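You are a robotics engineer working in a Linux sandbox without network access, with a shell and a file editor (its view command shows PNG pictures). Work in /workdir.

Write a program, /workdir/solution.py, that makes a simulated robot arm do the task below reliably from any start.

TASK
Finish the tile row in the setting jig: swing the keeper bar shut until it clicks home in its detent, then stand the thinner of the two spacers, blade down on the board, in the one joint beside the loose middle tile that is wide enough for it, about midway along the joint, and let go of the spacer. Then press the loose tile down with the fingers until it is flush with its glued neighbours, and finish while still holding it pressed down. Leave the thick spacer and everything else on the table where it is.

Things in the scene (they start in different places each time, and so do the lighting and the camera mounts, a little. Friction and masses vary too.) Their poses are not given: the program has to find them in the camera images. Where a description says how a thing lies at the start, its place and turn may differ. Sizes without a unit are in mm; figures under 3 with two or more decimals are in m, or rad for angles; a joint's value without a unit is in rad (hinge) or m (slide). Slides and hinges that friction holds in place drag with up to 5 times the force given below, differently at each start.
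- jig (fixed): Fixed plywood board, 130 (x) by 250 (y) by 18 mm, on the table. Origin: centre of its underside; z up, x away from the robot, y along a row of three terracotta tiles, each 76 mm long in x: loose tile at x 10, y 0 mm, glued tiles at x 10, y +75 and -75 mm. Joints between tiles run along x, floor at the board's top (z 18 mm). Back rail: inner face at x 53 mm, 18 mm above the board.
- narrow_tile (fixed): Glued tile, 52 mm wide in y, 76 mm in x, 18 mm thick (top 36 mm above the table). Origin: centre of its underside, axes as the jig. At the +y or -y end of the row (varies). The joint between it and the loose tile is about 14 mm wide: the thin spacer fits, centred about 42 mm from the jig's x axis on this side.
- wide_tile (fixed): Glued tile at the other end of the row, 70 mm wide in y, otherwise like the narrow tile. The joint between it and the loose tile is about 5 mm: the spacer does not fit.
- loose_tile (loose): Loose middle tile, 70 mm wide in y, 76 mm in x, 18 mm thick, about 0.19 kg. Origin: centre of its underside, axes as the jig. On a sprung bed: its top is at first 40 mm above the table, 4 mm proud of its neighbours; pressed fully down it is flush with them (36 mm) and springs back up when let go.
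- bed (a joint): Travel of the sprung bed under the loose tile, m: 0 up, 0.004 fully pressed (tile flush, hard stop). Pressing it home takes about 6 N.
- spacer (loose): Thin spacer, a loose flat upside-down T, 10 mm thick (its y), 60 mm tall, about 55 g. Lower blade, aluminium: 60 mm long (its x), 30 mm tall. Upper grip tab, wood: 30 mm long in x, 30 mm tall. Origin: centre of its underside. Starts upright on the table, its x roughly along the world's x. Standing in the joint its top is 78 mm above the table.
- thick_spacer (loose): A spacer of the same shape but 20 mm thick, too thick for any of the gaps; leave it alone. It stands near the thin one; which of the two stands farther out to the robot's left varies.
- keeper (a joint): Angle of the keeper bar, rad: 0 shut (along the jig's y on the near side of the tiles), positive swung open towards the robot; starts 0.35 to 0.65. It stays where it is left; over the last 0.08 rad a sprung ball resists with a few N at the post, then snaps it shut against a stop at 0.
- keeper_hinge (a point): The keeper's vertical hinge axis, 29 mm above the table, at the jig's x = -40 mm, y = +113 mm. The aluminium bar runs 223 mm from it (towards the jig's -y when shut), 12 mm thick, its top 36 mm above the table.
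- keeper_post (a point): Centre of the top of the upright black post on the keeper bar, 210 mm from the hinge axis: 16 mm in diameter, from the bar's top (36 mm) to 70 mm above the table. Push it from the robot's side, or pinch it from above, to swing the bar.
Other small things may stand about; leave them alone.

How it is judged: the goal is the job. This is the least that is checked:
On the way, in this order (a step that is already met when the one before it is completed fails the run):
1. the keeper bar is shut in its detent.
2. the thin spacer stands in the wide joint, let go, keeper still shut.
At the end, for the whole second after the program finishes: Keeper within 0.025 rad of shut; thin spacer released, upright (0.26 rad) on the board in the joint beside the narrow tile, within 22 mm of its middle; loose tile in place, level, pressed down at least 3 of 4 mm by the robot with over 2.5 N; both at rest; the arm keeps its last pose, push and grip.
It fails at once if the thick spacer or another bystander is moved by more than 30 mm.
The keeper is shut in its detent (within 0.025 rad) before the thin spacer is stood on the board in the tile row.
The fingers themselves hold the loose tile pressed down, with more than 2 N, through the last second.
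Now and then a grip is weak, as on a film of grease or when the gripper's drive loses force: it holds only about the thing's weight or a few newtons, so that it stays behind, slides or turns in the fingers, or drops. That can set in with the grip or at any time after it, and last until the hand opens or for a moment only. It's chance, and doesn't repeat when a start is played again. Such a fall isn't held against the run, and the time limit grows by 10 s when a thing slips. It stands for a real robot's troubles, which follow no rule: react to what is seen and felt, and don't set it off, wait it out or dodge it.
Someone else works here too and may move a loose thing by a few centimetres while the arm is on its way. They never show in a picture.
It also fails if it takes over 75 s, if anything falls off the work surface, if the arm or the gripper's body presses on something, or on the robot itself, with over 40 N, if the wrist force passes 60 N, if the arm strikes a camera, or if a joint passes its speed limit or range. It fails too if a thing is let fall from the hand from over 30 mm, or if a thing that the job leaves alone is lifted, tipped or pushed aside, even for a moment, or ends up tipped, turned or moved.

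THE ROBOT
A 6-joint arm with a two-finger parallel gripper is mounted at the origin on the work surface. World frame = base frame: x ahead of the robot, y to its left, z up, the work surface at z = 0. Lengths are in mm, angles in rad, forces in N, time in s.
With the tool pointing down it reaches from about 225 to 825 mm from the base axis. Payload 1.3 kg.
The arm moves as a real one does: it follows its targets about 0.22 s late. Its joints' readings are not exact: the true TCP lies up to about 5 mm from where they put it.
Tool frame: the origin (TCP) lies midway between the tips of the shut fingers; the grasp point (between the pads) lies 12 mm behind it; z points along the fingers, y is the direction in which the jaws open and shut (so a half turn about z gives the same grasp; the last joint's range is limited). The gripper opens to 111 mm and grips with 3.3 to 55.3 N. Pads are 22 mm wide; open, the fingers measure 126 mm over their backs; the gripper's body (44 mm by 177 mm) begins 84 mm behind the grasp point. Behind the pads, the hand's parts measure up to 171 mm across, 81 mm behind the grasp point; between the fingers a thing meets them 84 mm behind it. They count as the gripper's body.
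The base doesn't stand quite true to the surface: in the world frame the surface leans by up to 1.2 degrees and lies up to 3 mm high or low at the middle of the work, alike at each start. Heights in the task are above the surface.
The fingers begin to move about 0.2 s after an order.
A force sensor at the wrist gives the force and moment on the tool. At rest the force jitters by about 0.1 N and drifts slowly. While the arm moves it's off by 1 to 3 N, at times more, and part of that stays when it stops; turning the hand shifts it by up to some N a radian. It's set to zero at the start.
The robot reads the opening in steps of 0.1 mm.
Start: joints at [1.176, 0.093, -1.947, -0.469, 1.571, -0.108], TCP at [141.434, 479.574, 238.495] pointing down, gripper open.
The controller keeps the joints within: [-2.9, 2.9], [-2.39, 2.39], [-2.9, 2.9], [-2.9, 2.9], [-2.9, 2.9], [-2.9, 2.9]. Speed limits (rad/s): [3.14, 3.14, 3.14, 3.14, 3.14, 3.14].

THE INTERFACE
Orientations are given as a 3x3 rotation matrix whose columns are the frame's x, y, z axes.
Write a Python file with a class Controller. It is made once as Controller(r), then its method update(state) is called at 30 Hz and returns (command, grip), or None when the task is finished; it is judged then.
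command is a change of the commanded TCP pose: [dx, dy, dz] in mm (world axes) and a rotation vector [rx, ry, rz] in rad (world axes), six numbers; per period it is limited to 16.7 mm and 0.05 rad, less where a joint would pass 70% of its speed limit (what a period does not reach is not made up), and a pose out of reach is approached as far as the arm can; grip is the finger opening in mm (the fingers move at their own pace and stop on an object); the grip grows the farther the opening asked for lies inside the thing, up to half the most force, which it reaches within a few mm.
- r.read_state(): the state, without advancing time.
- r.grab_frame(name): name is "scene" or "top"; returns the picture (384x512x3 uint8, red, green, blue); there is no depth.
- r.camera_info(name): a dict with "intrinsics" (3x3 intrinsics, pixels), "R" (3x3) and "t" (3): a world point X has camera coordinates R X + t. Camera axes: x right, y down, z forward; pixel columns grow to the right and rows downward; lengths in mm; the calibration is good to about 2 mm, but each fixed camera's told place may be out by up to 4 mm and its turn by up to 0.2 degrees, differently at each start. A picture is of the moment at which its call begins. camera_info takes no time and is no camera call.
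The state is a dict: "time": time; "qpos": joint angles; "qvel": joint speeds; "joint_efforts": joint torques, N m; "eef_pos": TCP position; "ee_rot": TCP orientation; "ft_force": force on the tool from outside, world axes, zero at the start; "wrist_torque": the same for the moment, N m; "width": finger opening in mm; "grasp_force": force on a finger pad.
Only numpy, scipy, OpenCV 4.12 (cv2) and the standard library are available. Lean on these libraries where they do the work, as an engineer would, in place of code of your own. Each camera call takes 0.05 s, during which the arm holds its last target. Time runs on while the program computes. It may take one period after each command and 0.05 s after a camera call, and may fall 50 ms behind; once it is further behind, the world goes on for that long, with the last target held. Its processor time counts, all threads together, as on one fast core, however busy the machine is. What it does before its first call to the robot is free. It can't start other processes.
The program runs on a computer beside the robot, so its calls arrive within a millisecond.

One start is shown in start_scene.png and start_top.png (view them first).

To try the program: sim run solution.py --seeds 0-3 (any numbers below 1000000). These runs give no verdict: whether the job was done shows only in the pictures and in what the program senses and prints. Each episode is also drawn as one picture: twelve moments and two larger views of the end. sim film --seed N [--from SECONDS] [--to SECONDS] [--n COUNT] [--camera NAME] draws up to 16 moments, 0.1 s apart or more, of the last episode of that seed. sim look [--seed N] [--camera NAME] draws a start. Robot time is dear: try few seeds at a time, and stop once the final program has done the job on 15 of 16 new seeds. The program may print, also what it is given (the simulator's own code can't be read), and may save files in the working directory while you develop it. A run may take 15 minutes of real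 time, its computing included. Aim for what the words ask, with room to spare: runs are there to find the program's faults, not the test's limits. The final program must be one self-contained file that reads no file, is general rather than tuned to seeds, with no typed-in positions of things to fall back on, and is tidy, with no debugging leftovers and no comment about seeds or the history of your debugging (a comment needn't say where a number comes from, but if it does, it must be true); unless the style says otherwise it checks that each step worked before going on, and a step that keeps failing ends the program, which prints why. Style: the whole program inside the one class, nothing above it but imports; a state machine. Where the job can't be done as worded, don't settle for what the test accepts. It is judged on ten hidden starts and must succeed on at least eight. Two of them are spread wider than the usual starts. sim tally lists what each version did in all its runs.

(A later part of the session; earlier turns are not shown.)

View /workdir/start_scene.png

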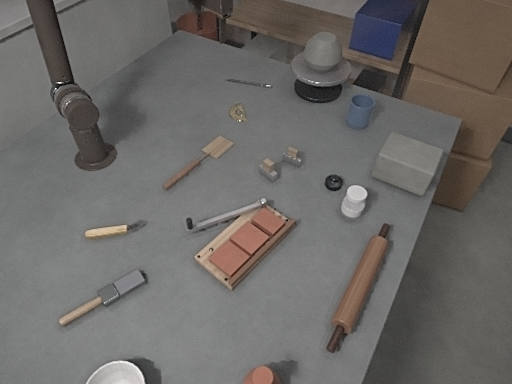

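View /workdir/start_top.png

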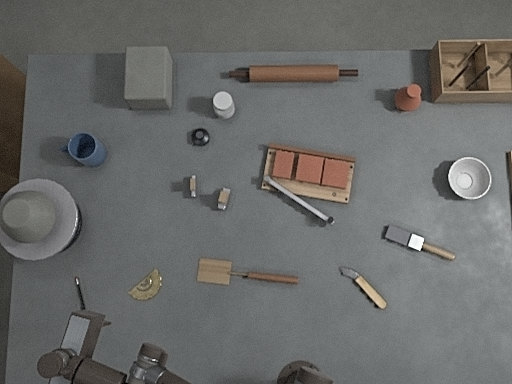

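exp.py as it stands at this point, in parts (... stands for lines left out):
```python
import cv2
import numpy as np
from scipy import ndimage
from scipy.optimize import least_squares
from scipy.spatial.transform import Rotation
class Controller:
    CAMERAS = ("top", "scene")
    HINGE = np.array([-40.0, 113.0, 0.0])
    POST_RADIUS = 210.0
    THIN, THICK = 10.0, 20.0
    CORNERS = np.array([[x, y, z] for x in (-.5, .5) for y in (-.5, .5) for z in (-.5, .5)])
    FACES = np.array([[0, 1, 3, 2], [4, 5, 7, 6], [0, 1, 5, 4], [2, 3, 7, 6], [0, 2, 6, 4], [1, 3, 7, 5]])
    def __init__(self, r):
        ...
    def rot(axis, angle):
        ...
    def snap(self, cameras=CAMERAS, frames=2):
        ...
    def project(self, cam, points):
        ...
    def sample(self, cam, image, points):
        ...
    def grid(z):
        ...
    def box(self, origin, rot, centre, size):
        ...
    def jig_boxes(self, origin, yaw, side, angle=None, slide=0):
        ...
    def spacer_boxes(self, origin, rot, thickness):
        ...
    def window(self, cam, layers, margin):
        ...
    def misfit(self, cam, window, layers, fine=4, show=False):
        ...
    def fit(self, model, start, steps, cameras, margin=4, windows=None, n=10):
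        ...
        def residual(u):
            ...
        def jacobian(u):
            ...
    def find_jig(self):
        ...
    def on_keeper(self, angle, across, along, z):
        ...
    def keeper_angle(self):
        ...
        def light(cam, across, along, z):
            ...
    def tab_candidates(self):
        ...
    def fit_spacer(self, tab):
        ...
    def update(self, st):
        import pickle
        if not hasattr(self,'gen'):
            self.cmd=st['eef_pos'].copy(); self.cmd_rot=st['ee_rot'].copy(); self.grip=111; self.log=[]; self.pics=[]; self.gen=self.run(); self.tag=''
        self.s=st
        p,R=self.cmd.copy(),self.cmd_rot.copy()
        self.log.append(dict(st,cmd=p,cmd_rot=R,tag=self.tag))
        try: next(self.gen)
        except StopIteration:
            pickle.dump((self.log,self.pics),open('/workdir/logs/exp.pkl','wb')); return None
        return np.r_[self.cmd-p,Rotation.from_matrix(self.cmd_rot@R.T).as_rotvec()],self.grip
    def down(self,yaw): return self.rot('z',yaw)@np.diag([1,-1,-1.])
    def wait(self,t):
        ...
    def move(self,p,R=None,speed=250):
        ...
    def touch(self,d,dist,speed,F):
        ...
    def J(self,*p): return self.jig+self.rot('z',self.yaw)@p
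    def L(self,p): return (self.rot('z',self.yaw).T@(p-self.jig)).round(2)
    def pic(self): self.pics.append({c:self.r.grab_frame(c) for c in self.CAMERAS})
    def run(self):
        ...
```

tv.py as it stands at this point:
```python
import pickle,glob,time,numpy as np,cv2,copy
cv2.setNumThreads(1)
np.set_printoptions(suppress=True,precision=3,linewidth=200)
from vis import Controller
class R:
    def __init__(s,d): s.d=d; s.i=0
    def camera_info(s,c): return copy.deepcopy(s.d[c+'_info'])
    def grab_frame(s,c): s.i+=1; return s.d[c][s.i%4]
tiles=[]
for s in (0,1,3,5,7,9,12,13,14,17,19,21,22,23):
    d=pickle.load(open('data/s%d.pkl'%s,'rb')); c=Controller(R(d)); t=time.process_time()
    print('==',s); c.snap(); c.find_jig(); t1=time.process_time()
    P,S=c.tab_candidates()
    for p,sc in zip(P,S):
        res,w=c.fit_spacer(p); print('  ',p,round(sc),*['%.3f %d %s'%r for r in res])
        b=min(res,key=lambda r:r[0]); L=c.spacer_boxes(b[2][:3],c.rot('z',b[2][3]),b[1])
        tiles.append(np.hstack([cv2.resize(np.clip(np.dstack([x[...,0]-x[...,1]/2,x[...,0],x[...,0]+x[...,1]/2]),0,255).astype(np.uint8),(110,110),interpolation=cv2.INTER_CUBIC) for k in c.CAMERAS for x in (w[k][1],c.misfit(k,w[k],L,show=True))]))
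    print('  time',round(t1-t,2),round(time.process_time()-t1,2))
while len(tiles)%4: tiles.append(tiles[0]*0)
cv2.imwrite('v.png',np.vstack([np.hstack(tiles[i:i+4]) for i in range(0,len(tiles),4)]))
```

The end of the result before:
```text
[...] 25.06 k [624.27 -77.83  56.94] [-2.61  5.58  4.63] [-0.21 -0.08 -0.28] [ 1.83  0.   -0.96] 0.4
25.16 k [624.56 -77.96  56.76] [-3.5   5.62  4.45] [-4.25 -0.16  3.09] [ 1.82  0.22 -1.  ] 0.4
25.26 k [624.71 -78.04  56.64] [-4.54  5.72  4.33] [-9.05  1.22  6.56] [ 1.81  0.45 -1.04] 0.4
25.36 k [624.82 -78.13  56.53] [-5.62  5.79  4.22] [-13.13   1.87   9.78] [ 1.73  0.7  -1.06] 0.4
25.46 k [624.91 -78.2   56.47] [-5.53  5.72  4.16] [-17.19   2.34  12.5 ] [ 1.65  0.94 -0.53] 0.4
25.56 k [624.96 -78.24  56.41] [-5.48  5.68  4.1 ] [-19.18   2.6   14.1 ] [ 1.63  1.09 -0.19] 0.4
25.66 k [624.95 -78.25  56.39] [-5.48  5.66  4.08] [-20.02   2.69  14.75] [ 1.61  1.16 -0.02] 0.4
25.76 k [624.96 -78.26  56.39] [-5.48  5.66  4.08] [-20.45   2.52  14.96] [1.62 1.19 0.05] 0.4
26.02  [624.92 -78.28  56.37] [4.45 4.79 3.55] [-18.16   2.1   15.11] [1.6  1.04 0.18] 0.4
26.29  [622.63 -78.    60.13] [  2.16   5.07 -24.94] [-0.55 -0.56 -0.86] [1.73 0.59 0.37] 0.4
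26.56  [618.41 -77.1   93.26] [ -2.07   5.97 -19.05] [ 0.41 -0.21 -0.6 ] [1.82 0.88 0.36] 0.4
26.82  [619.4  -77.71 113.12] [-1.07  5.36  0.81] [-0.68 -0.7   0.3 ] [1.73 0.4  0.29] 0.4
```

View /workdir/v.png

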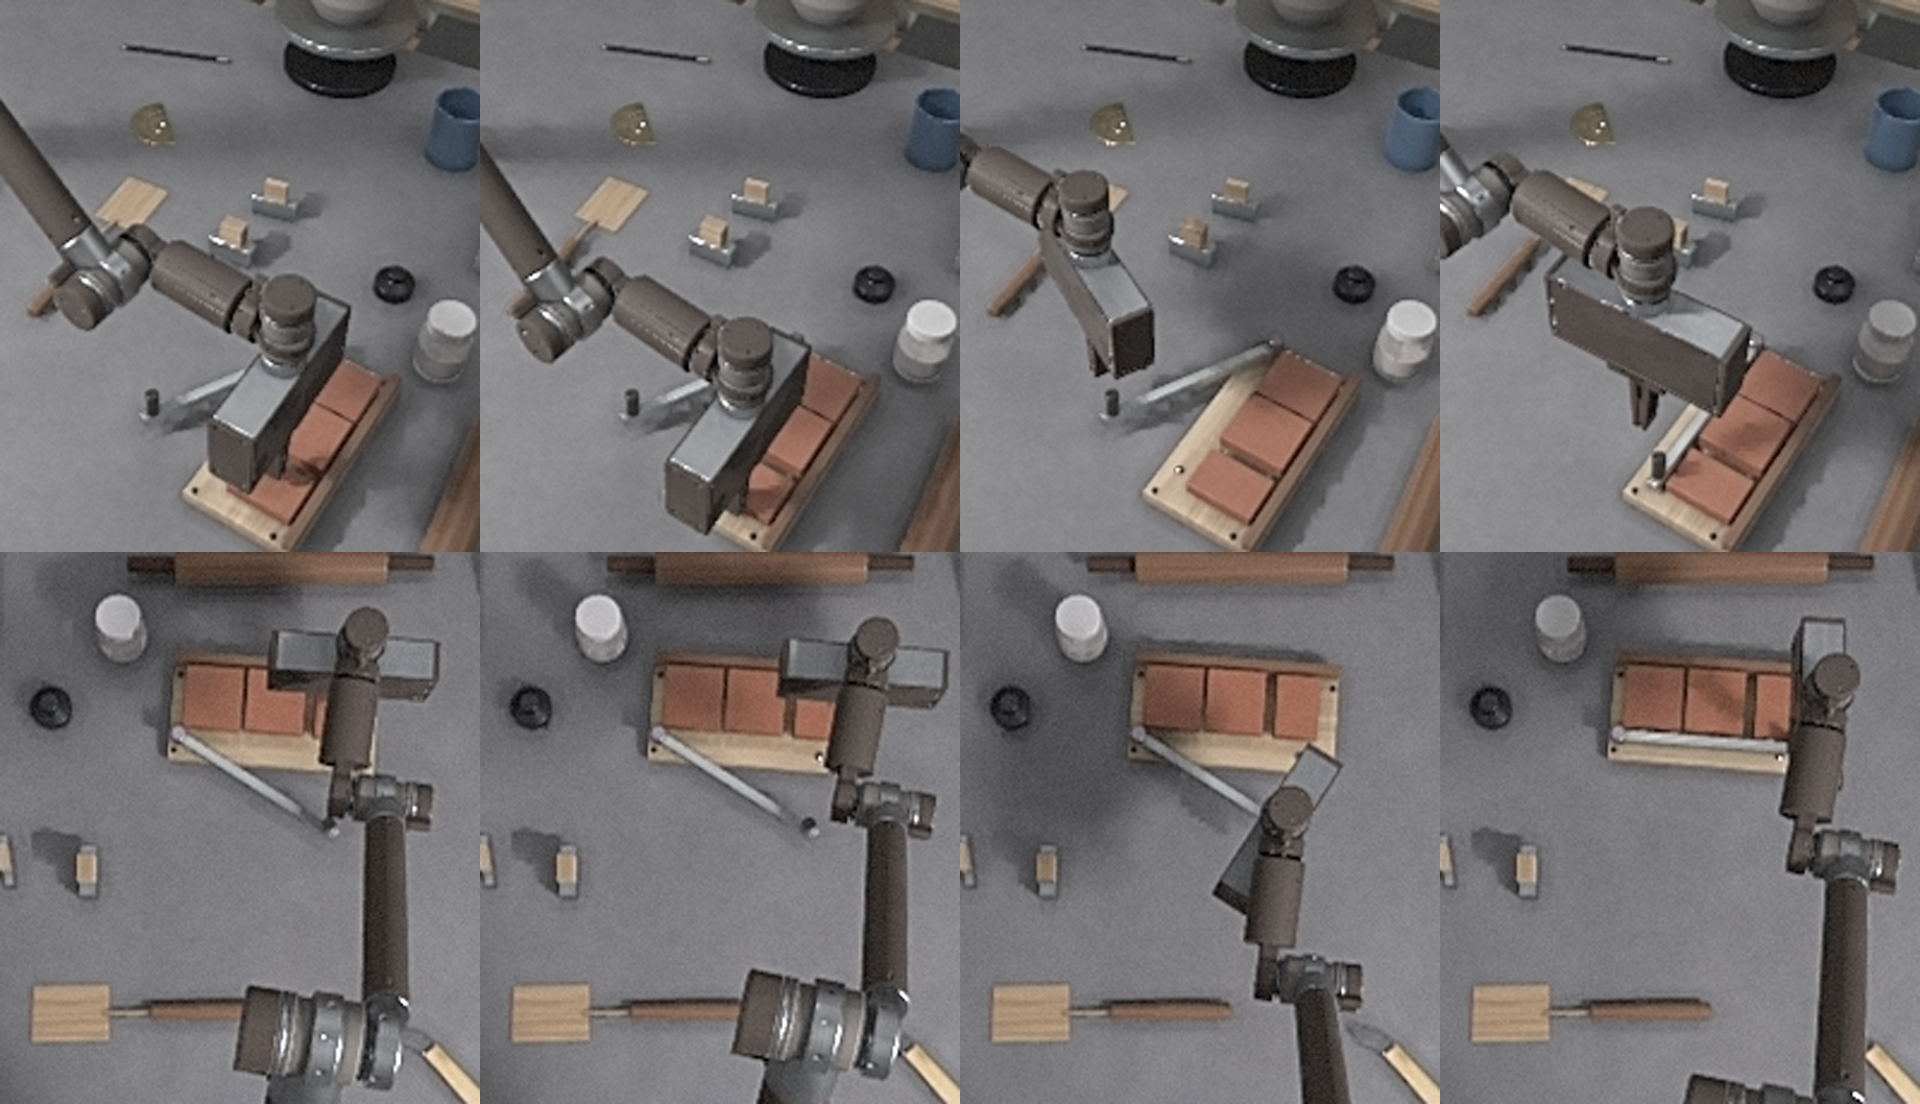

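```bash
cd /workdir; cat > solution.py <<'E'
import cv2
import numpy as np
from scipy import ndimage
from scipy.optimize import least_squares
from scipy.spatial.transform import Rotation


class Controller:
    """Shuts the keeper, stands the thin spacer in the wide joint and holds the loose tile down.

    A state machine. Each state is a generator that yields once per control period and
    returns the next state:

        find_jig -> probe_tile -> shut_keeper -> inspect -> pick -> insert -> inspect -> press

    `inspect` looks at the work with the arm drawn back and decides what is left to do, so a
    step that goes wrong returns there. A spacer that has fallen over goes through `stand_up`.

    Poses come from fitting box models to both pictures. They are in the cameras' frame;
    touching the jig gives the offset from that frame to the arm's own.
    """

    class Failure(Exception):
        """The job cannot go on."""

    RATE = 30
    CAMERAS = ("top", "scene")
    UP = np.array([0.0, 0.0, 1.0])
    MAX_VISITS = {"find_jig": 3, "probe_tile": 2, "shut_keeper": 3, "inspect": 12,
                  "pick": 6, "stand_up": 3, "insert": 4, "press": 3}

    # Robot. Commands are changes to a target that begins at the nominal start pose.
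    START_POS, START_YAW = np.array([141.434, 479.574, 238.495]), 1.284
    VIEW_POS = np.array([280.0, 60.0, 170.0])   # hides the work from neither camera
    FINGER = 7.3                                # TCP to the back of a shut finger
    TRAVEL_Z = 125.0                            # fingertip height for crossing the table

    # Jig, in its own frame, and spacers.
    TILE_X, JOINT_Y, GLUED_Y, NARROW_EDGE_Y = 10.0, 42.0, 75.0, 101.0
    BOARD_Z, TILE_Z = 18.0, 36.0
    HINGE = np.array([-40.0, 113.0, 0.0])
    POST_ARM, POST_RADIUS = 210.0, 8.0
    THIN, THICK = 10.0, 20.0
    TAB = np.array([0.0, 0.0, 45.0])            # centre of a spacer's tab
    GRIP_Z = 33.0                               # fingertip height on an upright spacer

    # Box models. A material is its expected (warmth, redness) and how firmly that is held.
    MATERIALS = {"board": (45, -10, 0.1), "rail": (50, 15, 0.1), "tile": (65, 35, 0.1),
                 "joint": (45, 10, 0.1), "crack": (45, 20, 0.1), "bar": (0, 0, 0.1),
                 "post": (0, 0, 0.1), "blade": (0, 0, 100.0), "tab": (48, 2, 2.0)}
    CORNERS = np.array([[x, y, z] for x in (-.5, .5) for y in (-.5, .5) for z in (-.5, .5)])
    FACES = np.array([[0, 1, 3, 2], [4, 5, 7, 6], [0, 1, 5, 4],
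                      [2, 3, 7, 6], [0, 2, 6, 4], [1, 3, 7, 5]])
    TABLE_GREY = 110.0

    def __init__(self, r):
        self.r = r
        self.cams = {c: dict(r.camera_info(c)) for c in self.CAMERAS}
        self.images = {}                # latest pictures: brightness, warmth, redness
        self.backdrop = {}              # pictures with the thin spacer painted out
        self.jig = self.jig_yaw = self.side = self.keeper = None
        self.offset = np.zeros(3)       # arm's frame minus cameras' frame
        self.spacer = self.spacer_rot = self.thick = self.table_z = None
        self.spacer_confirmed = False

        self.sensed = None
        self.target, self.target_rot = self.START_POS, self.pointing_down(self.START_YAW)
        self.grip = 0.0
        self.visits = dict.fromkeys(self.MAX_VISITS, 0)
        self.machine = self.run()

    def update(self, state):
        self.sensed = state
        pos, rot = self.target, self.target_rot
        try:
            next(self.machine)
        except StopIteration:
            return None
        except self.Failure as why:
            print(f"Stopped: {why}")
            return None
        return np.r_[self.target - pos, self.turn_between(rot, self.target_rot)], self.grip

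    def run(self):
        state, self.trouble = self.find_jig, "no progress"
        while state is not None:
            name = state.__name__
            self.visits[name] += 1
            if self.visits[name] > self.MAX_VISITS[name]:
                raise self.Failure(f"{name} keeps failing: {self.trouble}")
            state = yield from state()
        print("Done: keeper shut, spacer in the joint, tile held down.")

    def retry(self, state, why):
        self.trouble = why
        print(f"{self.sensed['time']:.1f} s: {why}")
        return state

    # ------------------------------------------------------------------ states

    def find_jig(self):
        self.snap()
        found = self.locate_jig()
        yield
        return self.probe_tile if found else self.retry(self.find_jig, "the jig is not to be seen")

    def probe_tile(self):
        """Touch the narrow tile's top and outer edge: the joint is too tight to hit by sight."""
        outward = self.side * self.rot("z", self.jig_yaw)[:, 1]
        self.grip = 0.0
        yield from self.travel(self.on_jig(self.GLUED_Y, self.TILE_Z + 20),
                               self.pointing_down(self.jig_yaw))
        top = yield from self.touch(-self.UP, 40)
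        if top is None:
            return self.retry(self.probe_tile, "did not feel the narrow tile's top")
        self.offset[2] += top[2] - self.on_jig(0, self.TILE_Z)[2]

        beside = self.NARROW_EDGE_Y + self.FINGER + 11 + 6 * self.visits["probe_tile"]
        yield from self.move(self.on_jig(self.GLUED_Y, self.TILE_Z + 14), within=8)
        yield from self.move(self.on_jig(beside, self.TILE_Z + 14))
        if not (yield from self.move(self.on_jig(beside, self.TILE_Z - 8), speed=50, guard=6)):
            return self.retry(self.probe_tile, "no room beside the narrow tile")
        edge = yield from self.touch(-outward, 45)
        if edge is None:
            return self.retry(self.probe_tile, "did not feel the narrow tile's edge")
        self.offset += outward * (outward @ (edge - self.on_jig(self.NARROW_EDGE_Y + self.FINGER, 0)))
        yield from self.move(edge + 8 * outward, within=6)
        return self.shut_keeper

    def shut_keeper(self):
        """Push the post round its arc with the back of a finger, through the detent to the stop."""
        def pose(angle):
            facing = np.clip(angle - clearance, 0, max(self.keeper, 0))
            return (self.on_keeper(angle, 0, self.POST_ARM, 52) + self.offset,
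                    self.pointing_down(self.jig_yaw - facing + np.pi / 2))

        clearance = (self.POST_RADIUS + self.FINGER) / self.POST_ARM
        angle = self.keeper + clearance + 18 / self.POST_ARM
        ahead = self.rot("z", self.jig_yaw)[:, 0]
        stop_force = 6 + 6 * self.visits["shut_keeper"]
        self.grip = 0.0
        yield from self.travel(*pose(angle), height=100)
        rest = yield from self.resting_force()
        while (rest - self.force) @ ahead < stop_force and angle > -0.04:
            angle -= (70 if angle > clearance + 0.08 else 16) / self.POST_ARM / self.RATE
            self.target, self.target_rot = pose(angle)
            yield
        miss = ahead @ (self.tcp - pose(clearance)[0])
        if abs(miss) < 13:
            self.offset += miss * ahead
        yield from self.move(self.tcp - 12 * ahead, within=8)
        return self.inspect

    def inspect(self):
        """Draw the arm back, look at the keeper and the spacer, and choose the next step."""
        yield from self.travel(self.VIEW_POS, self.pointing_down(0), within=25)
        self.snap()
        self.keeper = self.keeper_angle()
        if self.keeper > 0.04:
            return self.retry(self.shut_keeper, f"the keeper is {self.keeper:.2f} rad open")
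        if not (self.relocate_spacer() if self.backdrop else self.identify_spacers()):
            return self.retry(self.inspect, "the thin spacer is not to be seen")
        if self.spacer_rot[2, 2] < 0.9:
            return self.retry(self.stand_up, "the spacer has fallen over")
        x, y, z = self.in_jig_frame(self.spacer)
        if abs(x - self.TILE_X) < 16 and abs(y * self.side - self.JOINT_Y) < 7 and abs(z - self.BOARD_Z) < 8:
            return self.press
        return self.pick

    def pick(self):
        """Take the upright spacer by its tab."""
        base = self.spacer + self.offset
        yaw = np.arctan2(self.spacer_rot[1, 0], self.spacer_rot[0, 0])
        self.grip = 42.0
        yield from self.travel(base + 85 * self.UP, self.pointing_down((yaw + np.pi / 2) % np.pi - np.pi / 2))
        if not (self.spacer_confirmed or self.spacer_unmoved()):
            return self.retry(self.inspect, "the spacer is no longer seen where it stood")
        if not (yield from self.move(base + self.GRIP_Z * self.UP, speed=60, guard=6)):
            return self.retry(self.inspect, "the fingers met something on the way down to the spacer")
        if not (yield from self.grasp(self.THIN)):
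            return self.retry(self.inspect, "no firm grip on the spacer")
        return self.insert

    def insert(self):
        """Carry the spacer to the wide joint, feel it down onto the board and let go."""
        seated = self.on_jig(self.JOINT_Y, self.BOARD_Z + self.GRIP_Z)
        jig_rot = self.rot("z", self.jig_yaw)
        yield from self.rise(self.TRAVEL_Z, speed=150)
        if self.holding():
            yield from self.move(self.on_jig(self.JOINT_Y, self.TRAVEL_Z), self.pointing_down(self.jig_yaw), speed=300)
        if self.holding():
            yield from self.move(seated + 30 * self.UP, speed=70, guard=6)
        rim = None      # height over `seated` at which the blade landed outside the joint
        for dx, dy in ((0, 0), (0, 2.5), (0, -2.5), (12, 0), (-12, 0), (0, 5), (0, -5)):
            spot = seated + jig_rot @ (dx, dy * self.side, 0)
            if rim is not None:
                yield from self.move(np.r_[self.target[:2], spot[2] + rim + 8])
                yield from self.move(spot + (rim + 8) * self.UP, within=1)
            if not self.holding():
                return self.retry(self.inspect, "the spacer slipped out of the fingers")
            yield from self.touch(-self.UP, self.target[2] - spot[2] + 9, force=2.0)
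            height = self.tcp[2] - spot[2]
            if height < 9 or (rim is not None and height < rim - 9):
                break
            if rim is None:
                if (yield from self.feels_joint_wall()):
                    break
                rim = height
        else:
            self.retry(self.inspect, "the spacer does not go into the joint")
        yield from self.release(36)
        return self.inspect

    def stand_up(self):
        """Grip a fallen spacer's tab with the hand aslant and stand it on the wide tile."""
        tab = self.spacer + self.spacer_rot @ self.TAB + self.offset
        towards_tab = self.spacer_rot[:, 2]
        jaws = np.cross(self.UP, towards_tab)
        width = abs(jaws @ self.spacer_rot) @ (30, self.THIN, 0)
        # Leaning back towards the base lowers the wrist, so the hand leans less that way.
        lean = 0.8 + 0.35 * min(0, towards_tab[:2] @ tab[:2] / np.linalg.norm(tab[:2]))
        approach = -np.cos(lean) * self.UP - np.sin(lean) * towards_tab
        if any(np.linalg.norm((tab - d * approach - self.thick - self.offset)[:2]) < 50 for d in (0, 40, 80)):
            raise self.Failure("the fallen spacer lies too close to the thick one to be picked up")

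        # Of the ways to hold it with the hand leaning along the tile row, take the least twisted.
        upright = Rotation.from_rotvec(-np.pi / 2 * jaws).as_matrix()
        heading = np.arctan2(towards_tab[1], towards_tab[0])
        hands = [np.column_stack([np.cross(y, approach), y, approach]) for y in (jaws, -jaws)]
        turns = [self.rot("z", self.jig_yaw + a - heading) @ upright for a in (np.pi / 2, -np.pi / 2)]
        hand, turn = max(((h, t) for h in hands for t in turns),
                         key=lambda o: np.trace(o[1]) + np.trace(o[0] @ self.pointing_down(0).T))

        self.grip = width + 26
        yield from self.travel(tab + 25 * self.UP, hand)
        contact = yield from self.touch(-self.UP, 35)
        if contact is not None:
            yield from self.move(contact + self.UP, within=0.7)
        held_at = turn @ (self.tcp - self.spacer - self.offset)
        if not (yield from self.grasp(width)):
            return self.retry(self.inspect, "no firm grip on the fallen spacer")
        stand = self.on_jig(-self.GLUED_Y, self.TILE_Z)
        yield from self.travel(stand + held_at + 14 * self.UP, turn @ hand)
        if not self.holding() or (yield from self.touch(-self.UP, 30, force=2.0)) is None:
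            yield from self.release(width + 26)
            return self.retry(self.inspect, "the spacer slipped while being stood up")
        yield from self.release(width + 26)
        self.spacer, self.spacer_rot = stand - self.offset, turn @ self.spacer_rot
        self.spacer_confirmed = True
        return self.pick

    def press(self):
        """Press the middle of the loose tile well past its spring's force and keep it there."""
        flush = self.on_jig(0, self.TILE_Z)
        self.grip = 0.0
        yield from self.travel(flush + 14 * self.UP, self.pointing_down(self.jig_yaw))
        rest = yield from self.resting_force()
        while (self.force - rest)[2] < 14 and self.target[2] > flush[2] - 15:
            self.target = self.target - 10 / self.RATE * self.UP
            yield
        yield from self.wait(0.5)
        push = ((yield from self.resting_force()) - rest)[2]
        proud = self.tcp[2] - flush[2]
        if push < 10 or abs(proud) > 2.5:
            return self.retry(self.press, f"the tile is {proud:.1f} mm proud under {push:.0f} N")
        return None

    # ------------------------------------------------------------------ motion

    @property
    def tcp(self):
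        return self.sensed["eef_pos"]

    @property
    def force(self):
        return self.sensed["ft_force"]

    def holding(self):
        return self.sensed["width"] > self.THIN - 3

    def wait(self, seconds):
        for _ in range(round(seconds * self.RATE)):
            yield

    def resting_force(self):
        readings = []
        for _ in self.wait(0.2):
            yield
            readings.append(self.force)
        return np.median(readings, axis=0)

    def move(self, pos, rot=None, speed=420, within=3.0, guard=np.inf):
        """Move in a line and wait for the arm to arrive. False if a force over `guard` stops it."""
        start, start_rot, rest = self.target, self.target_rot, self.force
        turn = np.zeros(3) if rot is None else self.turn_between(start_rot, rot)
        length = np.linalg.norm(pos - start)
        seconds = np.pi / 2 * max(length / speed, np.linalg.norm(turn) / 1.3, np.sqrt(length / 600))
        steps = int(seconds * self.RATE) + 1
        for i in range(1, steps + self.RATE):
            share = (1 - np.cos(np.pi * min(i / steps, 1))) / 2
            self.target = start + share * (pos - start)
            self.target_rot = Rotation.from_rotvec(share * turn).as_matrix() @ start_rot
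            yield
            if np.linalg.norm(self.force - rest) > guard:
                yield from self.move(np.r_[self.target[:2], self.tcp[2] + 3])
                return False
            if i >= steps and np.linalg.norm(self.tcp - pos) < within:
                break
        return True

    def rise(self, height, speed=420):
        z = height + self.offset[2]
        if self.target[2] < z:
            yield from self.move(np.r_[self.target[:2], z], speed=speed, within=15)

    def travel(self, pos, rot, height=TRAVEL_Z, within=3.0):
        """Go up, across and down to a pose."""
        yield from self.rise(height)
        above = np.r_[pos[:2], height + self.offset[2]]
        if above[2] > pos[2]:
            yield from self.move(above, rot, within=10)
        yield from self.move(pos, rot, within=within)

    def touch(self, direction, distance, force=2.5, speed=14):
        """Creep along `direction` until something resists. Returns the TCP there, or None."""
        rest = yield from self.resting_force()
        felt = 0
        for _ in self.wait(distance / speed):
            self.target = self.target + speed / self.RATE * direction
            yield
            felt = felt + 1 if (rest - self.force) @ direction > force else 0
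            if felt == 2:
                contact = self.tcp
                lead = np.clip((self.target - contact) @ direction, 0, 15)
                self.target = self.target - lead * direction
                yield
                return contact
        return None

    def feels_joint_wall(self):
        """Whether a spacer that landed early is in the joint after all, having slid down in the grip."""
        landed = self.target
        outward = self.side * self.rot("z", self.jig_yaw)[:, 1]
        yield from self.move(landed + 5 * self.UP, within=2)
        wall = yield from self.touch(outward, 14, force=2.0)
        yield from self.move(landed + 5 * self.UP, within=2)
        if wall is not None:
            yield from self.touch(-self.UP, 12, force=2.0)
        return wall is not None

    def grasp(self, width):
        """Shut the fingers. If they do not grip firmly at `width`, open them and return False."""
        opening, firm = self.grip, 0
        for _ in self.wait(2.0):
            self.grip = max(self.grip - 60 / self.RATE, 0.0)
            yield
            gripping = abs(self.sensed["width"] - width) < 3 and self.sensed["grasp_force"] > 10
            firm = firm + 1 if gripping else 0
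            if firm == 6:
                return True
        yield from self.release(opening)
        return False

    def release(self, opening):
        yield from self.wait(0.3)
        for _ in self.wait(2.0):
            self.grip = min(self.grip + 60 / self.RATE, opening)
            yield
            if self.sensed["width"] > opening - 3:
                return
        raise self.Failure("the fingers do not open")

    # ------------------------------------------------------------------ geometry

    @staticmethod
    def rot(axis, angle):
        return Rotation.from_euler(axis, angle).as_matrix()

    @staticmethod
    def turn_between(a, b):
        return Rotation.from_matrix(b @ a.T).as_rotvec()

    def pointing_down(self, yaw):
        return self.rot("z", yaw) @ np.diag([1.0, -1.0, -1.0])

    def on_jig(self, y, z):
        """Point over the tile row's centre line in the arm's frame; y counts towards the narrow tile."""
        return self.jig + self.offset + self.rot("z", self.jig_yaw) @ (self.TILE_X, y * self.side, z)

    def in_jig_frame(self, point):
        return (point - self.jig) @ self.rot("z", self.jig_yaw)

    def on_keeper(self, angle, across, along, z):
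        """Points on the keeper bar in the cameras' frame; the arguments broadcast."""
        a, across, along, z = np.broadcast_arrays(self.jig_yaw - angle, across, along, z)
        arm = np.stack([across * np.cos(a) + along * np.sin(a), across * np.sin(a) - along * np.cos(a), z], -1)
        return self.jig + self.rot("z", self.jig_yaw) @ self.HINGE + arm

    def boxes(self, origin, rot, *parts):
        return [(material, origin + (self.CORNERS * size + centre) @ rot.T) for material, centre, size in parts]

    def jig_model(self, side, x, y, yaw, keeper=None):
        """The jig as layers of boxes, in drawing order."""
        origin, rot = np.array([x, y, 0]), self.rot("z", yaw)
        layers = [self.boxes(origin, rot, ("board", (0, 0, 9), (130, 250, 18))),
                  self.boxes(origin, rot, ("joint", (10, 42 * side, 18), (76, 16, 0.01)),
                             ("crack", (10, -37.5 * side, 18), (76, 7, 0.01)),
                             ("crack", (50.5, -4.5 * side, 18), (5, 211, 0.01))),
                  self.boxes(origin, rot, ("rail", (59, 0, 27), (12, 250, 18)),
                             ("tile", (10, 75 * side, 27), (76, 52, 18)),
                             ("tile", (10, -75 * side, 27), (76, 70, 18)),
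                             ("tile", (10, 0, 29), (76, 70, 22)))]
        if keeper is not None:
            layers.append(self.boxes(origin + rot @ self.HINGE, self.rot("z", yaw - keeper),
                                     ("bar", (0, -108, 30), (12, 230, 12)),
                                     ("post", (0, -210, 53), (14, 14, 34))))
        return layers

    def spacer_model(self, origin, rot, thickness):
        return [self.boxes(origin, rot, ("blade", (0, 0, 15), (60, thickness, 30)),
                           ("tab", self.TAB, (30, thickness, 30)))]

    # ------------------------------------------------------------------ pictures and model fitting

    def snap(self, cameras=CAMERAS):
        """Take pictures, balance them on the table's grey and split off the colour."""
        channels = np.array([[0.3, 0.59, 0.11], [1, 0, -1], [1, -2, 1]])
        for cam in cameras:
            rgb = np.mean([self.r.grab_frame(cam) for _ in range(2)], axis=0, dtype=np.float32)
            rgb *= self.TABLE_GREY / np.median(rgb[100:300:4, 100:400:4], axis=(0, 1))
            self.images[cam] = cv2.transform(rgb, channels)

    def project(self, cam, points):
        c = self.cams[cam]
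        p = (points @ c["R"].T + c["t"]) @ c["intrinsics"].T
        return p[..., :2] / p[..., 2:]

    def eye(self, cam):
        return -self.cams[cam]["R"].T @ self.cams[cam]["t"]

    def sample(self, cam, image, points):
        return cv2.remap(image, self.project(cam, points).astype(np.float32), None, cv2.INTER_LINEAR)

    @staticmethod
    def plan_grid(z):
        """Points 2 mm apart over the area in front of the robot."""
        x, y = np.mgrid[200:880:2, -550:650:2]
        return np.dstack([x, y, np.full(x.shape, float(z))])

    @staticmethod
    def peaks(grid, score, least, count):
        found = (score == ndimage.maximum_filter(score, 21)) & (score > least)
        return grid[found][np.argsort(-score[found])[:count]]

    def windows(self, points, margin, cameras=CAMERAS):
        """Per camera, the picture round `points`: its corner, its pixels and what lies behind them."""
        windows = {}
        for cam in cameras:
            uv, size = self.project(cam, points), np.array(self.images[cam].shape[1::-1])
            lo = np.clip(uv.min(0) - margin, 0, size - 8).astype(int)
            hi = np.clip(uv.max(0) + margin + 1, lo + 8, size).astype(int)
            crop = np.s_[lo[1]:hi[1], lo[0]:hi[0]]
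            patch = self.images[cam][crop]
            behind = self.backdrop[cam][crop] if self.backdrop else np.zeros_like(patch)
            change = patch - behind
            border = np.vstack([change[0], change[-1], change[:, 0], change[:, -1]])
            windows[cam] = lo, patch, behind + np.median(border, axis=0)
        return windows

    def render(self, cam, corner, shape, layers, fine=4):
        """Each pixel's share of the background and of every visible face, and the faces' materials."""
        h, w = shape
        eye = self.eye(cam)
        canvas = np.zeros((h * fine, w * fine), np.uint8)
        labels = {}
        for layer in layers:
            for material, box in sorted(layer, key=lambda b: -np.linalg.norm(b[1].mean(0) - eye)):
                uv = np.rint(((self.project(cam, box) - corner + 0.5) * fine - 0.5) * 16).astype(np.int32)
                middles = box[self.FACES].mean(1)
                for face in np.flatnonzero(((middles - box.mean(0)) * (eye - middles)).sum(1) > 0):
                    label = labels.setdefault((material, face), len(labels) + 1)
                    cv2.fillConvexPoly(canvas, uv[self.FACES[face]], label, shift=4)
        n = len(labels) + 1
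        pixel = (np.arange(h * fine) // fine * w)[:, None] + np.arange(w * fine) // fine
        counts = np.bincount((pixel * n + canvas).ravel(), minlength=h * w * n)
        cover = counts.astype(np.float32).reshape(h, w, n) / fine ** 2
        return cover, np.array([self.MATERIALS[material] for material, _ in labels], np.float32)

    def misfit(self, windows, layers=None):
        """Robust pixel residuals of a model whose faces take the colours that suit the pictures best."""
        residuals = []
        for cam, (corner, patch, behind) in windows.items():
            seen, behind = patch.reshape(-1, 3), behind.reshape(-1, 3)
            error = seen - behind
            if layers:
                cover, materials = self.render(cam, corner, patch.shape[:2], layers)
                ones = np.ones_like(materials[:, :1])
                # The cameras resolve colour less sharply than brightness.
                for channels, blur, expected, firmness in ((np.s_[:, :1], 0.5, self.TABLE_GREY * ones, 0.05 * ones),
                                                           (np.s_[:, 1:], 1.4, materials[:, :2], materials[:, 2:])):
                    shares = cv2.GaussianBlur(cover, (0, 0), blur).reshape(len(seen), -1)
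                    faces, wanted = shares[:, 1:], seen[channels] - shares[:, :1] * behind[channels]
                    colours = np.linalg.solve(faces.T @ faces + np.diagflat(firmness),
                                              faces.T @ wanted + firmness * expected)
                    error[channels] = wanted - faces @ colours
            residuals.append(np.arcsinh(error / np.float32([12, 5, 5])).ravel())
        return np.concatenate(residuals).astype(float)

    def cost(self, windows, layers=None):
        return np.sum(self.misfit(windows, layers) ** 2) / 2

    def fit(self, windows, model, start, steps, rounds=8):
        """Refine a model's parameters; `steps` are changes of about a pixel. Returns cost, parameters."""
        def residual(u):
            return self.misfit(windows, model(start + u * steps))

        def jacobian(u):
            return np.column_stack([residual(u + d / 2) - residual(u - d / 2) for d in np.eye(len(u))])

        best = least_squares(residual, np.zeros(len(start)), jacobian, max_nfev=rounds, ftol=1e-3, xtol=1e-2)
        return best.cost, start + best.x * steps

    # ------------------------------------------------------------------ finding things

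    def locate_jig(self):
        """Find the jig's pose, its narrow end and the keeper's angle, and align the two cameras on it."""
        grid = self.plan_grid(self.TILE_Z)
        red = np.clip(self.sample("top", self.images["top"], grid)[..., 2], 0, 30)
        u, v = np.mgrid[-90:91:2, -140:141:2]
        matches = []
        for yaw in np.arange(-0.8, 0.81, 0.05):
            c, s = np.cos(yaw), np.sin(yaw)
            row = ((abs(c * u + s * v) < 38) & (abs(c * v - s * u) < 105.5)).astype(np.float32)
            scores = cv2.matchTemplate(red, (row - row.mean()) / row.sum(), cv2.TM_CCORR)
            _, score, _, (j, i) = cv2.minMaxLoc(scores)
            matches.append((score, yaw, grid[i + u.shape[0] // 2, j + u.shape[1] // 2]))
        score, yaw, middle = max(matches, key=lambda m: m[0])
        if score < 6:
            return False

        outline = middle + (self.CORNERS * (135, 260, 40) - (self.TILE_X, 0, 18)) @ self.rot("z", yaw).T
        top = self.windows(outline, 4, ["top"])
        fits = []
        for side in (1, -1):
            origin = middle - self.rot("z", yaw) @ (self.TILE_X, -4.5 * side, 0)
            fits.append((*self.fit(top, lambda p: self.jig_model(side, *p),
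                                   np.r_[origin[:2], yaw], (2, 2, 0.02), rounds=5), side))
        _, rough, self.side = min(fits, key=lambda f: f[0])
        self.jig, self.jig_yaw = np.r_[rough[:2], 0], rough[2]
        self.keeper = self.keeper_angle()

        from_top, from_scene = (
            self.fit(self.windows(outline, 4, [cam]), lambda p: self.jig_model(self.side, *p, self.keeper),
                     rough, (2, 2, 0.02))[1] for cam in self.CAMERAS)
        self.jig, self.jig_yaw = np.r_[from_top[:2], 0], from_top[2]
        shift = np.r_[(from_scene - from_top)[:2], 0]
        if np.linalg.norm(shift) > 30:
            return False
        scene = self.cams["scene"]
        scene["t"] = scene["t"] + scene["R"] @ shift
        return True

    def keeper_angle(self):
        """The angle at which the bar looks brightest and the post darkest."""
        def light(cam, across, along, z):
            return self.sample(cam, self.images[cam], self.on_keeper(angles[:, None], across, along, z))[..., 0].mean(1)

        angles, bar, post = np.arange(-0.04, 1.0, 0.005), np.arange(80, 195, 4), np.arange(46, 70, 4)
        score = light("top", 0, bar, 36) - np.maximum(light("top", 11, bar, 36), light("top", -11, bar, 36))
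        score -= sum(light(cam, 0, self.POST_ARM, post) for cam in self.CAMERAS)
        return angles[np.argmax(ndimage.gaussian_filter1d(score, 2))]

    def fit_spacer(self, windows, guesses, posture, thickness):
        """Refine the best of some (x, y, z, yaw) guesses. Returns cost, origin, rotation."""
        def model(p):
            return self.spacer_model(p[:3], self.rot("z", p[3]) @ posture, thickness)

        start = min(guesses, key=lambda p: self.cost(windows, model(p)))
        cost, p = self.fit(windows, model, start, (2, 2, 2, 0.1))
        return cost, p[:3], self.rot("z", p[3]) @ posture

    def identify_spacers(self):
        """Find the two upright spacers by their small wooden tabs and tell thin from thick."""
        grid = self.plan_grid(50)
        top, scene = (cv2.GaussianBlur(np.maximum(self.images[c][..., 1], 0), (0, 0), 1) for c in self.CAMERAS)
        ring = cv2.circle(np.zeros((23, 23), np.uint8), (11, 11), 11, 1)
        score = np.minimum(self.sample("top", top - cv2.dilate(top, ring), grid),
                           cv2.dilate(self.sample("scene", scene, grid), np.ones((5, 5))))
        found = []
        for tab in self.peaks(grid, cv2.GaussianBlur(score, (0, 0), 1), 5, 5):
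            windows = self.windows(tab + self.CORNERS * 60 - 20 * self.UP, 2)
            guesses = [np.r_[tab[:2], 0, yaw] for yaw in np.arange(-1.5, 1.6, 0.2)]
            thin, thick = (self.fit_spacer(windows, guesses, np.eye(3), t) for t in (self.THIN, self.THICK))
            unexplained = min(thin[0], thick[0]) / self.cost(windows)
            if unexplained < 0.8 and abs(thin[1][2]) < 15:
                found.append((unexplained, thin[0] / thick[0], thin[1], thin[2]))
        if len(found) < 2:
            return False
        thin, thick = sorted(sorted(found, key=lambda f: f[0])[:2], key=lambda f: f[1])
        if thick[1] - thin[1] < 0.05:
            return False
        self.spacer, self.spacer_rot, self.thick = thin[2], thin[3], thick[2]
        self.table_z = self.spacer[2]

        outline = np.vstack([box for _, box in self.spacer_model(self.spacer, self.spacer_rot, self.THIN)[0]])
        for cam, (_, _, behind) in self.windows(outline, 4).items():
            hull = cv2.convexHull(np.rint(self.project(cam, outline)).astype(np.int32))
            self.backdrop[cam] = self.images[cam].copy()
            for stroke in (cv2.FILLED, 5):
                cv2.drawContours(self.backdrop[cam], [hull], 0, behind[0, 0].tolist(), stroke)
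        return True

    def relocate_spacer(self):
        """Find the thin spacer, upright, flat or on end, where the colours differ from the backdrop."""
        grid, eye = self.plan_grid(30), self.eye("top")
        change = cv2.GaussianBlur((self.images["top"] - self.backdrop["top"])[..., 1:], (0, 0), 3)
        postures = ((np.eye(3), 0), (self.rot("x", np.pi / 2), 5), (self.rot("y", np.pi / 2), 30))
        score = self.sample("top", np.linalg.norm(change, axis=2), grid)
        found = []
        for spot in self.peaks(grid, score, max(7, 0.4 * score.max()), 3):
            windows = self.windows(spot + self.CORNERS * (100, 100, 90) + 15 * self.UP, 1)
            empty = self.cost(windows)
            x, y, _ = abs(self.in_jig_frame(spot))
            outside = max(x - 65, y - 125)
            # On the grey table only the tab changes the colour; on the jig the blade does too.
            rests = [(self.table_z, self.TAB)] if outside > -15 else []
            if outside < 15:
                rests += [(z, part) for z in (self.BOARD_Z, self.TILE_Z + 2) for part in (self.TAB, 18 * self.UP)]
            for posture, lift in postures:
                guesses = []
                for floor, part in rests:
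                    z = floor + lift + (posture @ part)[2]
                    point = spot + (eye - spot) * (z - spot[2]) / (eye[2] - spot[2])
                    guesses += [np.r_[point - self.rot("z", yaw) @ posture @ part, yaw]
                                for yaw in self.jig_yaw + np.arange(16 if lift else 8) * np.pi / 8]
                cost, origin, rot = self.fit_spacer(windows, guesses, posture, self.THIN)
                if lift or cost < self.cost(windows, self.spacer_model(origin, rot, self.THICK)):
                    found.append((empty - cost, origin, rot))
        gain, origin, rot = max(found, key=lambda f: f[0], default=(0, None, None))
        if gain < 100:
            return False
        self.spacer_confirmed = np.linalg.norm(origin - self.spacer) < 4
        self.spacer, self.spacer_rot = origin, rot
        return True

    def spacer_unmoved(self):
        """Whether the scene camera, which sees under the hovering hand, still shows the tab in place."""
        centre = tuple(self.project("scene", self.spacer + self.TAB))
        before = cv2.getRectSubPix(self.images["scene"][..., 1], (17, 17), centre)
        self.snap(["scene"])
        now = cv2.getRectSubPix(self.images["scene"][..., 1], (17, 17), centre)
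        return cv2.matchTemplate(now, before, cv2.TM_CCOEFF_NORMED)[0, 0] > 0.85
E
cat > devtail.py <<'E'


import pickle, os
np.set_printoptions(suppress=True, precision=2, linewidth=200)
_Base = Controller
class Controller(_Base):
    def __init__(s, r):
        super().__init__(r); s.log=[]; s.pics=[]; s.last=dict(s.visits); s.tag=''
    def update(s, st):
        s.log.append(dict(st,cmd=s.target,cmd_rot=s.target_rot,tag=s.tag,grip=s.grip))
        out=super().update(st)
        for k in s.visits:
            if s.visits[k]!=s.last[k]:
                s.tag=k; print('%.1f'%st['time'],'>',k, '' if s.spacer is None else ('keeper %.3f'%s.keeper,'sp',s.in_jig_frame(s.spacer),Rotation.from_matrix(s.rot('z',-s.jig_yaw)@s.spacer_rot).as_euler('ZYX')) if k in('pick','press','stand_up') else '')
        s.last=dict(s.visits)
        if out is None:
            print('jig',s.jig,round(s.jig_yaw,3),s.side,'offset',s.offset,'end',s.in_jig_frame(s.tcp-s.offset),s.force)
            pickle.dump((s.log,s.pics,{k:getattr(s,k) for k in('jig','jig_yaw','side','offset','cams','backdrop','table_z','spacer','thick')}),open('/workdir/logs/%d_%d.pkl'%(len(os.listdir('/workdir/logs')),s.jig[0]),'wb'))
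        return out
    def snap(s,cameras=_Base.CAMERAS):
        super().snap(cameras); s.pics.append(dict(s.images))
    def touch(s,*a,**k):
        c=yield from super().touch(*a,**k)
        print('   touch',None if c is None else s.in_jig_frame(c-s.offset),'w %.1f gf %.0f'%(s.sensed['width'],s.sensed['grasp_force'])); return c
E
cat > tv.py <<'E'
import pickle,time,numpy as np,cv2,copy
cv2.setNumThreads(1)
np.set_printoptions(suppress=True,precision=2,linewidth=200)
from solution import Controller
class R:
    def __init__(s,d): s.d=d; s.i=0
    def camera_info(s,c): return copy.deepcopy(s.d[c+'_info'])
    def grab_frame(s,c): s.i+=1; return s.d[c][s.i%4]
class C(Controller):
    def fit_spacer(s,w,g,p,t):
        r=super().fit_spacer(w,g,p,t); e=s.cost(w); print('%.2f/%d'%(r[0]/e,e-r[0]),end=' '); return r
for s in (0,1,3,5,7,9,12,13,14,17,19,21,22,23):
    d=pickle.load(open('data/s%d.pkl'%s,'rb')); c=C(R(d))
    c.snap(); print(s,c.locate_jig(),c.jig,round(c.jig_yaw,3),c.side,round(c.keeper,3))
    print(c.identify_spacers(),c.spacer,c.spacer_rot[:2,0]); c.r.i+=2; c.snap(); t=time.process_time()
    print(c.relocate_spacer(),c.spacer,c.spacer_rot[:2,0],round(time.process_time()-t,2))
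E
OMP_NUM_THREADS=1 python3 tv.py
```

```text
0 True [ 577.48 -204.27    0.  ] -0.193 -1 0.625
0.51/1080 0.37/1370 0.41/965 0.52/783 True [402.64 372.84   0.41] [ 0.99 -0.15]
0.33/966 0.74/381 0.47/769 True [403.4  372.66   1.2 ] [ 0.99 -0.16] 0.25
1 True [ 571.23 -127.86    0.  ] 0.176 1 0.495
0.44/1266 0.29/1599 0.29/913 0.43/727 True [591.37 296.57  -3.29] [0.95 0.32]
0.30/920 0.74/345 0.51/641 True [591.54 296.83  -3.58] [0.95 0.32] 0.29
3 True [666.04 -43.9    0.  ] 0.035 -1 0.575
0.48/1101 0.34/1410 0.42/901 0.54/713 True [562.94 149.79  -1.96] [ 0.64 -0.77]
0.35/893 0.80/271 0.53/645 True [563.06 149.68  -2.22] [-0.64  0.77] 0.23
5 True [688.45  10.48   0.  ] -0.085 -1 0.495
0.60/962 0.47/1282 0.50/871 0.59/715 True [508.68 331.22  -4.07] [0.99 0.15]
0.37/878 0.82/248 0.49/708 True [508.83 331.19  -3.99] [0.99 0.16] 0.26
7 True [609.91  91.44   0.  ] -0.106 1 0.575
0.56/1080 0.44/1357 0.64/891 0.68/774 0.78/2869 0.66/4459 True [445.59 295.26   2.42] [ 1.  -0.1]
0.49/918 0.76/435 0.54/820 True [445.72 295.5    2.42] [ 0.99 -0.1 ] 0.28
9 True [ 539.71 -171.35    0.  ] 0.108 -1 0.59
0.47/915 0.33/1166 0.50/847 0.57/722 True [478.03 259.38   0.09] [ 0.93 -0.38]
0.39/850 0.80/277 0.50/700 True [478.09 259.44   0.05] [-0.93  0.38] 0.31
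12 True [658.45  14.72   0.  ] -0.13 1 0.56
0.61/874 0.48/1170 0.52/776 0.62/607 True [620.53 314.09  -4.19] [ 1.   -0.04]
0.38/784 0.81/238 0.51/617 True [620.59 314.21  -4.81] [ 1.   -0.04] 0.32
13 True [617.17  16.56   0.  ] -0.094 1 0.545
0.47/856 0.35/1063 0.56/675 0.62/577 True [473.85 115.24   1.13] [ 0.88 -0.47]
0.45/685 0.86/173 0.49/629 True [473.97 115.56   1.29] [-0.89  0.45] 0.26
14 True [605.92 -91.26   0.  ] 0.145 1 0.43
0.57/702 0.47/883 0.53/636 0.58/567 True [626.99 313.56  -3.5 ] [0.98 0.19]
0.45/628 0.83/191 0.59/465 True [627.01 313.76  -3.83] [0.98 0.19] 0.26
17 True [ 545.56 -165.26    0.  ] -0.053 1 0.435
0.58/848 0.46/1088 0.56/625 0.62/542 True [511.91 268.67  -1.96] [ 0.75 -0.66]
0.52/618 0.85/194 0.59/525 True [511.87 268.69  -1.93] [-0.75  0.66] 0.3
19 True [ 641.55 -131.7     0.  ] -0.172 1 0.375
0.48/955 0.36/1167 0.47/692 0.56/582 True [551.5  130.64  -1.24] [ 0.55 -0.83]
0.42/699 0.86/165 0.49/612 True [551.54 130.66  -0.85] [-0.55  0.83] 0.27
21 True [ 535.67 -169.47    0.  ] -0.166 -1 0.48
0.47/926 0.31/1187 0.61/731 0.65/653 True [515.87 200.25  -1.72] [0.98 0.18]
0.44/726 0.75/319 0.56/565 True [515.86 200.1   -1.91] [0.98 0.18] 0.28
22 True [ 613.93 -174.76    0.  ] 0.058 1 0.64
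0.54/1043 0.40/1364 0.38/879 0.51/702 0.79/2183 0.65/3671 True [514.34 374.84  -4.11] [ 0.99 -0.14]
0.35/878 0.83/234 0.43/780 True [514.41 375.19  -4.86] [-0.99  0.14] 0.24
23 True [ 604.64 -115.38    0.  ] -0.159 1 0.57
0.54/904 0.41/1150 0.53/781 0.62/626 True [603.93 295.96  -2.02] [ 0.85 -0.53]
0.36/780 0.79/255 0.47/645 True [603.92 296.17  -2.73] [-0.84  0.54] 0.25
```

```bash
cd /workdir; sed -i 's/cv2.GaussianBlur(score, (0, 0), 1), 5, 5)/cv2.GaussianBlur(score, (0, 0), 1), 11, 4)/' solution.py; cat solution.py devtail.py > dev.py; sim run dev.py --seeds 0-1
```

```text
seed 0: stopped at 75.00 s: out of time (75.0 s, 3.92 s of it while the program computed)
  peaks (forces smoothed over 0.04 s; joint_speed as a share of its limit): {'wrist_N': 20.1, 'joint_speed': 0.61}
  printed:
    0.0 > find_jig 
    0.8 > probe_tile 
       touch [ 12.37 -75.59  40.57] w 0.4 gf 15
       touch [   8.77 -112.6    27.1 ] w 0.4 gf 2
    11.1 > shut_keeper 
    17.4 > inspect 
    19.7 > pick ('keeper -0.000', 'sp', array([-282.65,  532.82,    0.35]), array([0.04, 0.  , 0.  ]))
    24.7 > insert 
       touch [ 11.01 -42.35  59.28] w 9.8 gf 28
    33.6 > inspect 
    35.8 > pick ('keeper -0.000', 'sp', array([ 11.33, -24.68,  16.85]), array([2.7, 0. , 0. ]))
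    40.8 s: the fingers met something on the way down to the spacer
    40.8 > inspect 
    43.0 > pick ('keeper -0.000', 'sp', array([ 13.56, -25.27,  18.47]), array([2.68, 0.  , 0.  ]))
    48.4 s: the fingers met something on the way down to the spacer
    48.4 > inspect 
    50.6 > pick ('keeper -0.000', 'sp', array([ 13.53, -24.82,  19.25]), array([2.7, 0. , 0. ]))
    55.6 s: the fingers met something on the way down to the spacer
    55.6 > inspect 
    57.7 > pick ('keeper -0.000', 'sp', array([ 16.63, -25.  ,  22.72]), array([2.69, 0.  , 0.  ]))
    63.2 s: the fingers met something on the way down to the spacer
    63.2 > inspect 
    65.4 s: the spacer has fallen over
    65.4 > stand_up ('keeper -0.000', 'sp', array([ 43.35, -39.08,  42.43]), array([2.6 , 1.57, 0.  ]))
       touch [  4.55 -15.92  48.25] w 36.1 gf 2
    74.7 s: no firm grip on the fallen spacer
    74.7 > inspect 
seed 1: ran (84.58 s, 3.12 s of it while the program computed)
  peaks (forces smoothed over 0.04 s; joint_speed as a share of its limit): {'wrist_N': 24.55, 'joint_speed': 0.59}
  printed:
    0.0 > find_jig 
    0.8 > probe_tile 
       touch [10.65 74.7  37.79] w 0.4 gf 13
       touch [11.65 99.42 28.11] w 0.4 gf 2
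    11.4 > shut_keeper 
    18.0 > inspect 
    20.8 > pick ('keeper -0.015', 'sp', array([ 94.14, 414.44,  -3.73]), array([0.16, 0.  , 0.  ]))
    26.0 > insert 
       touch [10.88 41.61 51.97] w 9.8 gf 28
    34.1 > inspect 
    36.0 s: the spacer has fallen over
    36.0 > stand_up ('keeper -0.015', 'sp', array([32.73, 42.35, 46.67]), array([3.11, 1.57, 0.  ]))
       touch [-12.86  44.28  43.96] w 36.1 gf 1
    48.1 s: the spacer slipped while being stood up
    48.1 > inspect 
    50.7 s: the spacer has fallen over
    50.7 > stand_up ('keeper -0.015', 'sp', array([-216.58,  347.22,   33.45]), array([-1.24,  1.57,  0.  ]))
       touch None w 36.1 gf 0
    59.3 s: no firm grip on the fallen spacer
    59.3 > inspect 
    61.7 > pick ('keeper -0.015', 'sp', array([-103.39,  437.8 ,   -1.33]), array([2.48, 0.  , 0.  ]))
    69.3 s: no firm grip on the spacer
    69.3 > inspect 
    71.1 s: the spacer has fallen over
    71.1 > stand_up ('keeper -0.015', 'sp', array([-234.81,  332.21,    8.31]), array([ 1.06, -0.  ,  1.57]))
       touch [-194.86  310.08    9.82] w 56.0 gf 3
    80.6 s: no firm grip on the fallen spacer
    80.6 > inspect 
    82.5 s: the spacer has fallen over
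    Stopped: stand_up keeps failing: the spacer has fallen over
    82.5 > stand_up ('keeper -0.015', 'sp', array([-111.76,  469.43,    1.35]), array([0.42, 0.  , 1.57]))
    jig [ 571.19 -127.84    0.  ] 0.175 1 offset [ 2.49 -8.58  1.79] end [-246.56  252.84  166.38] [-3.36 -0.07  0.69]
seed 0 drawn, picture: /workdir/pics/film_17_0.png
seed 1 drawn, picture: /workdir/pics/film_17_1.png
2 run
```

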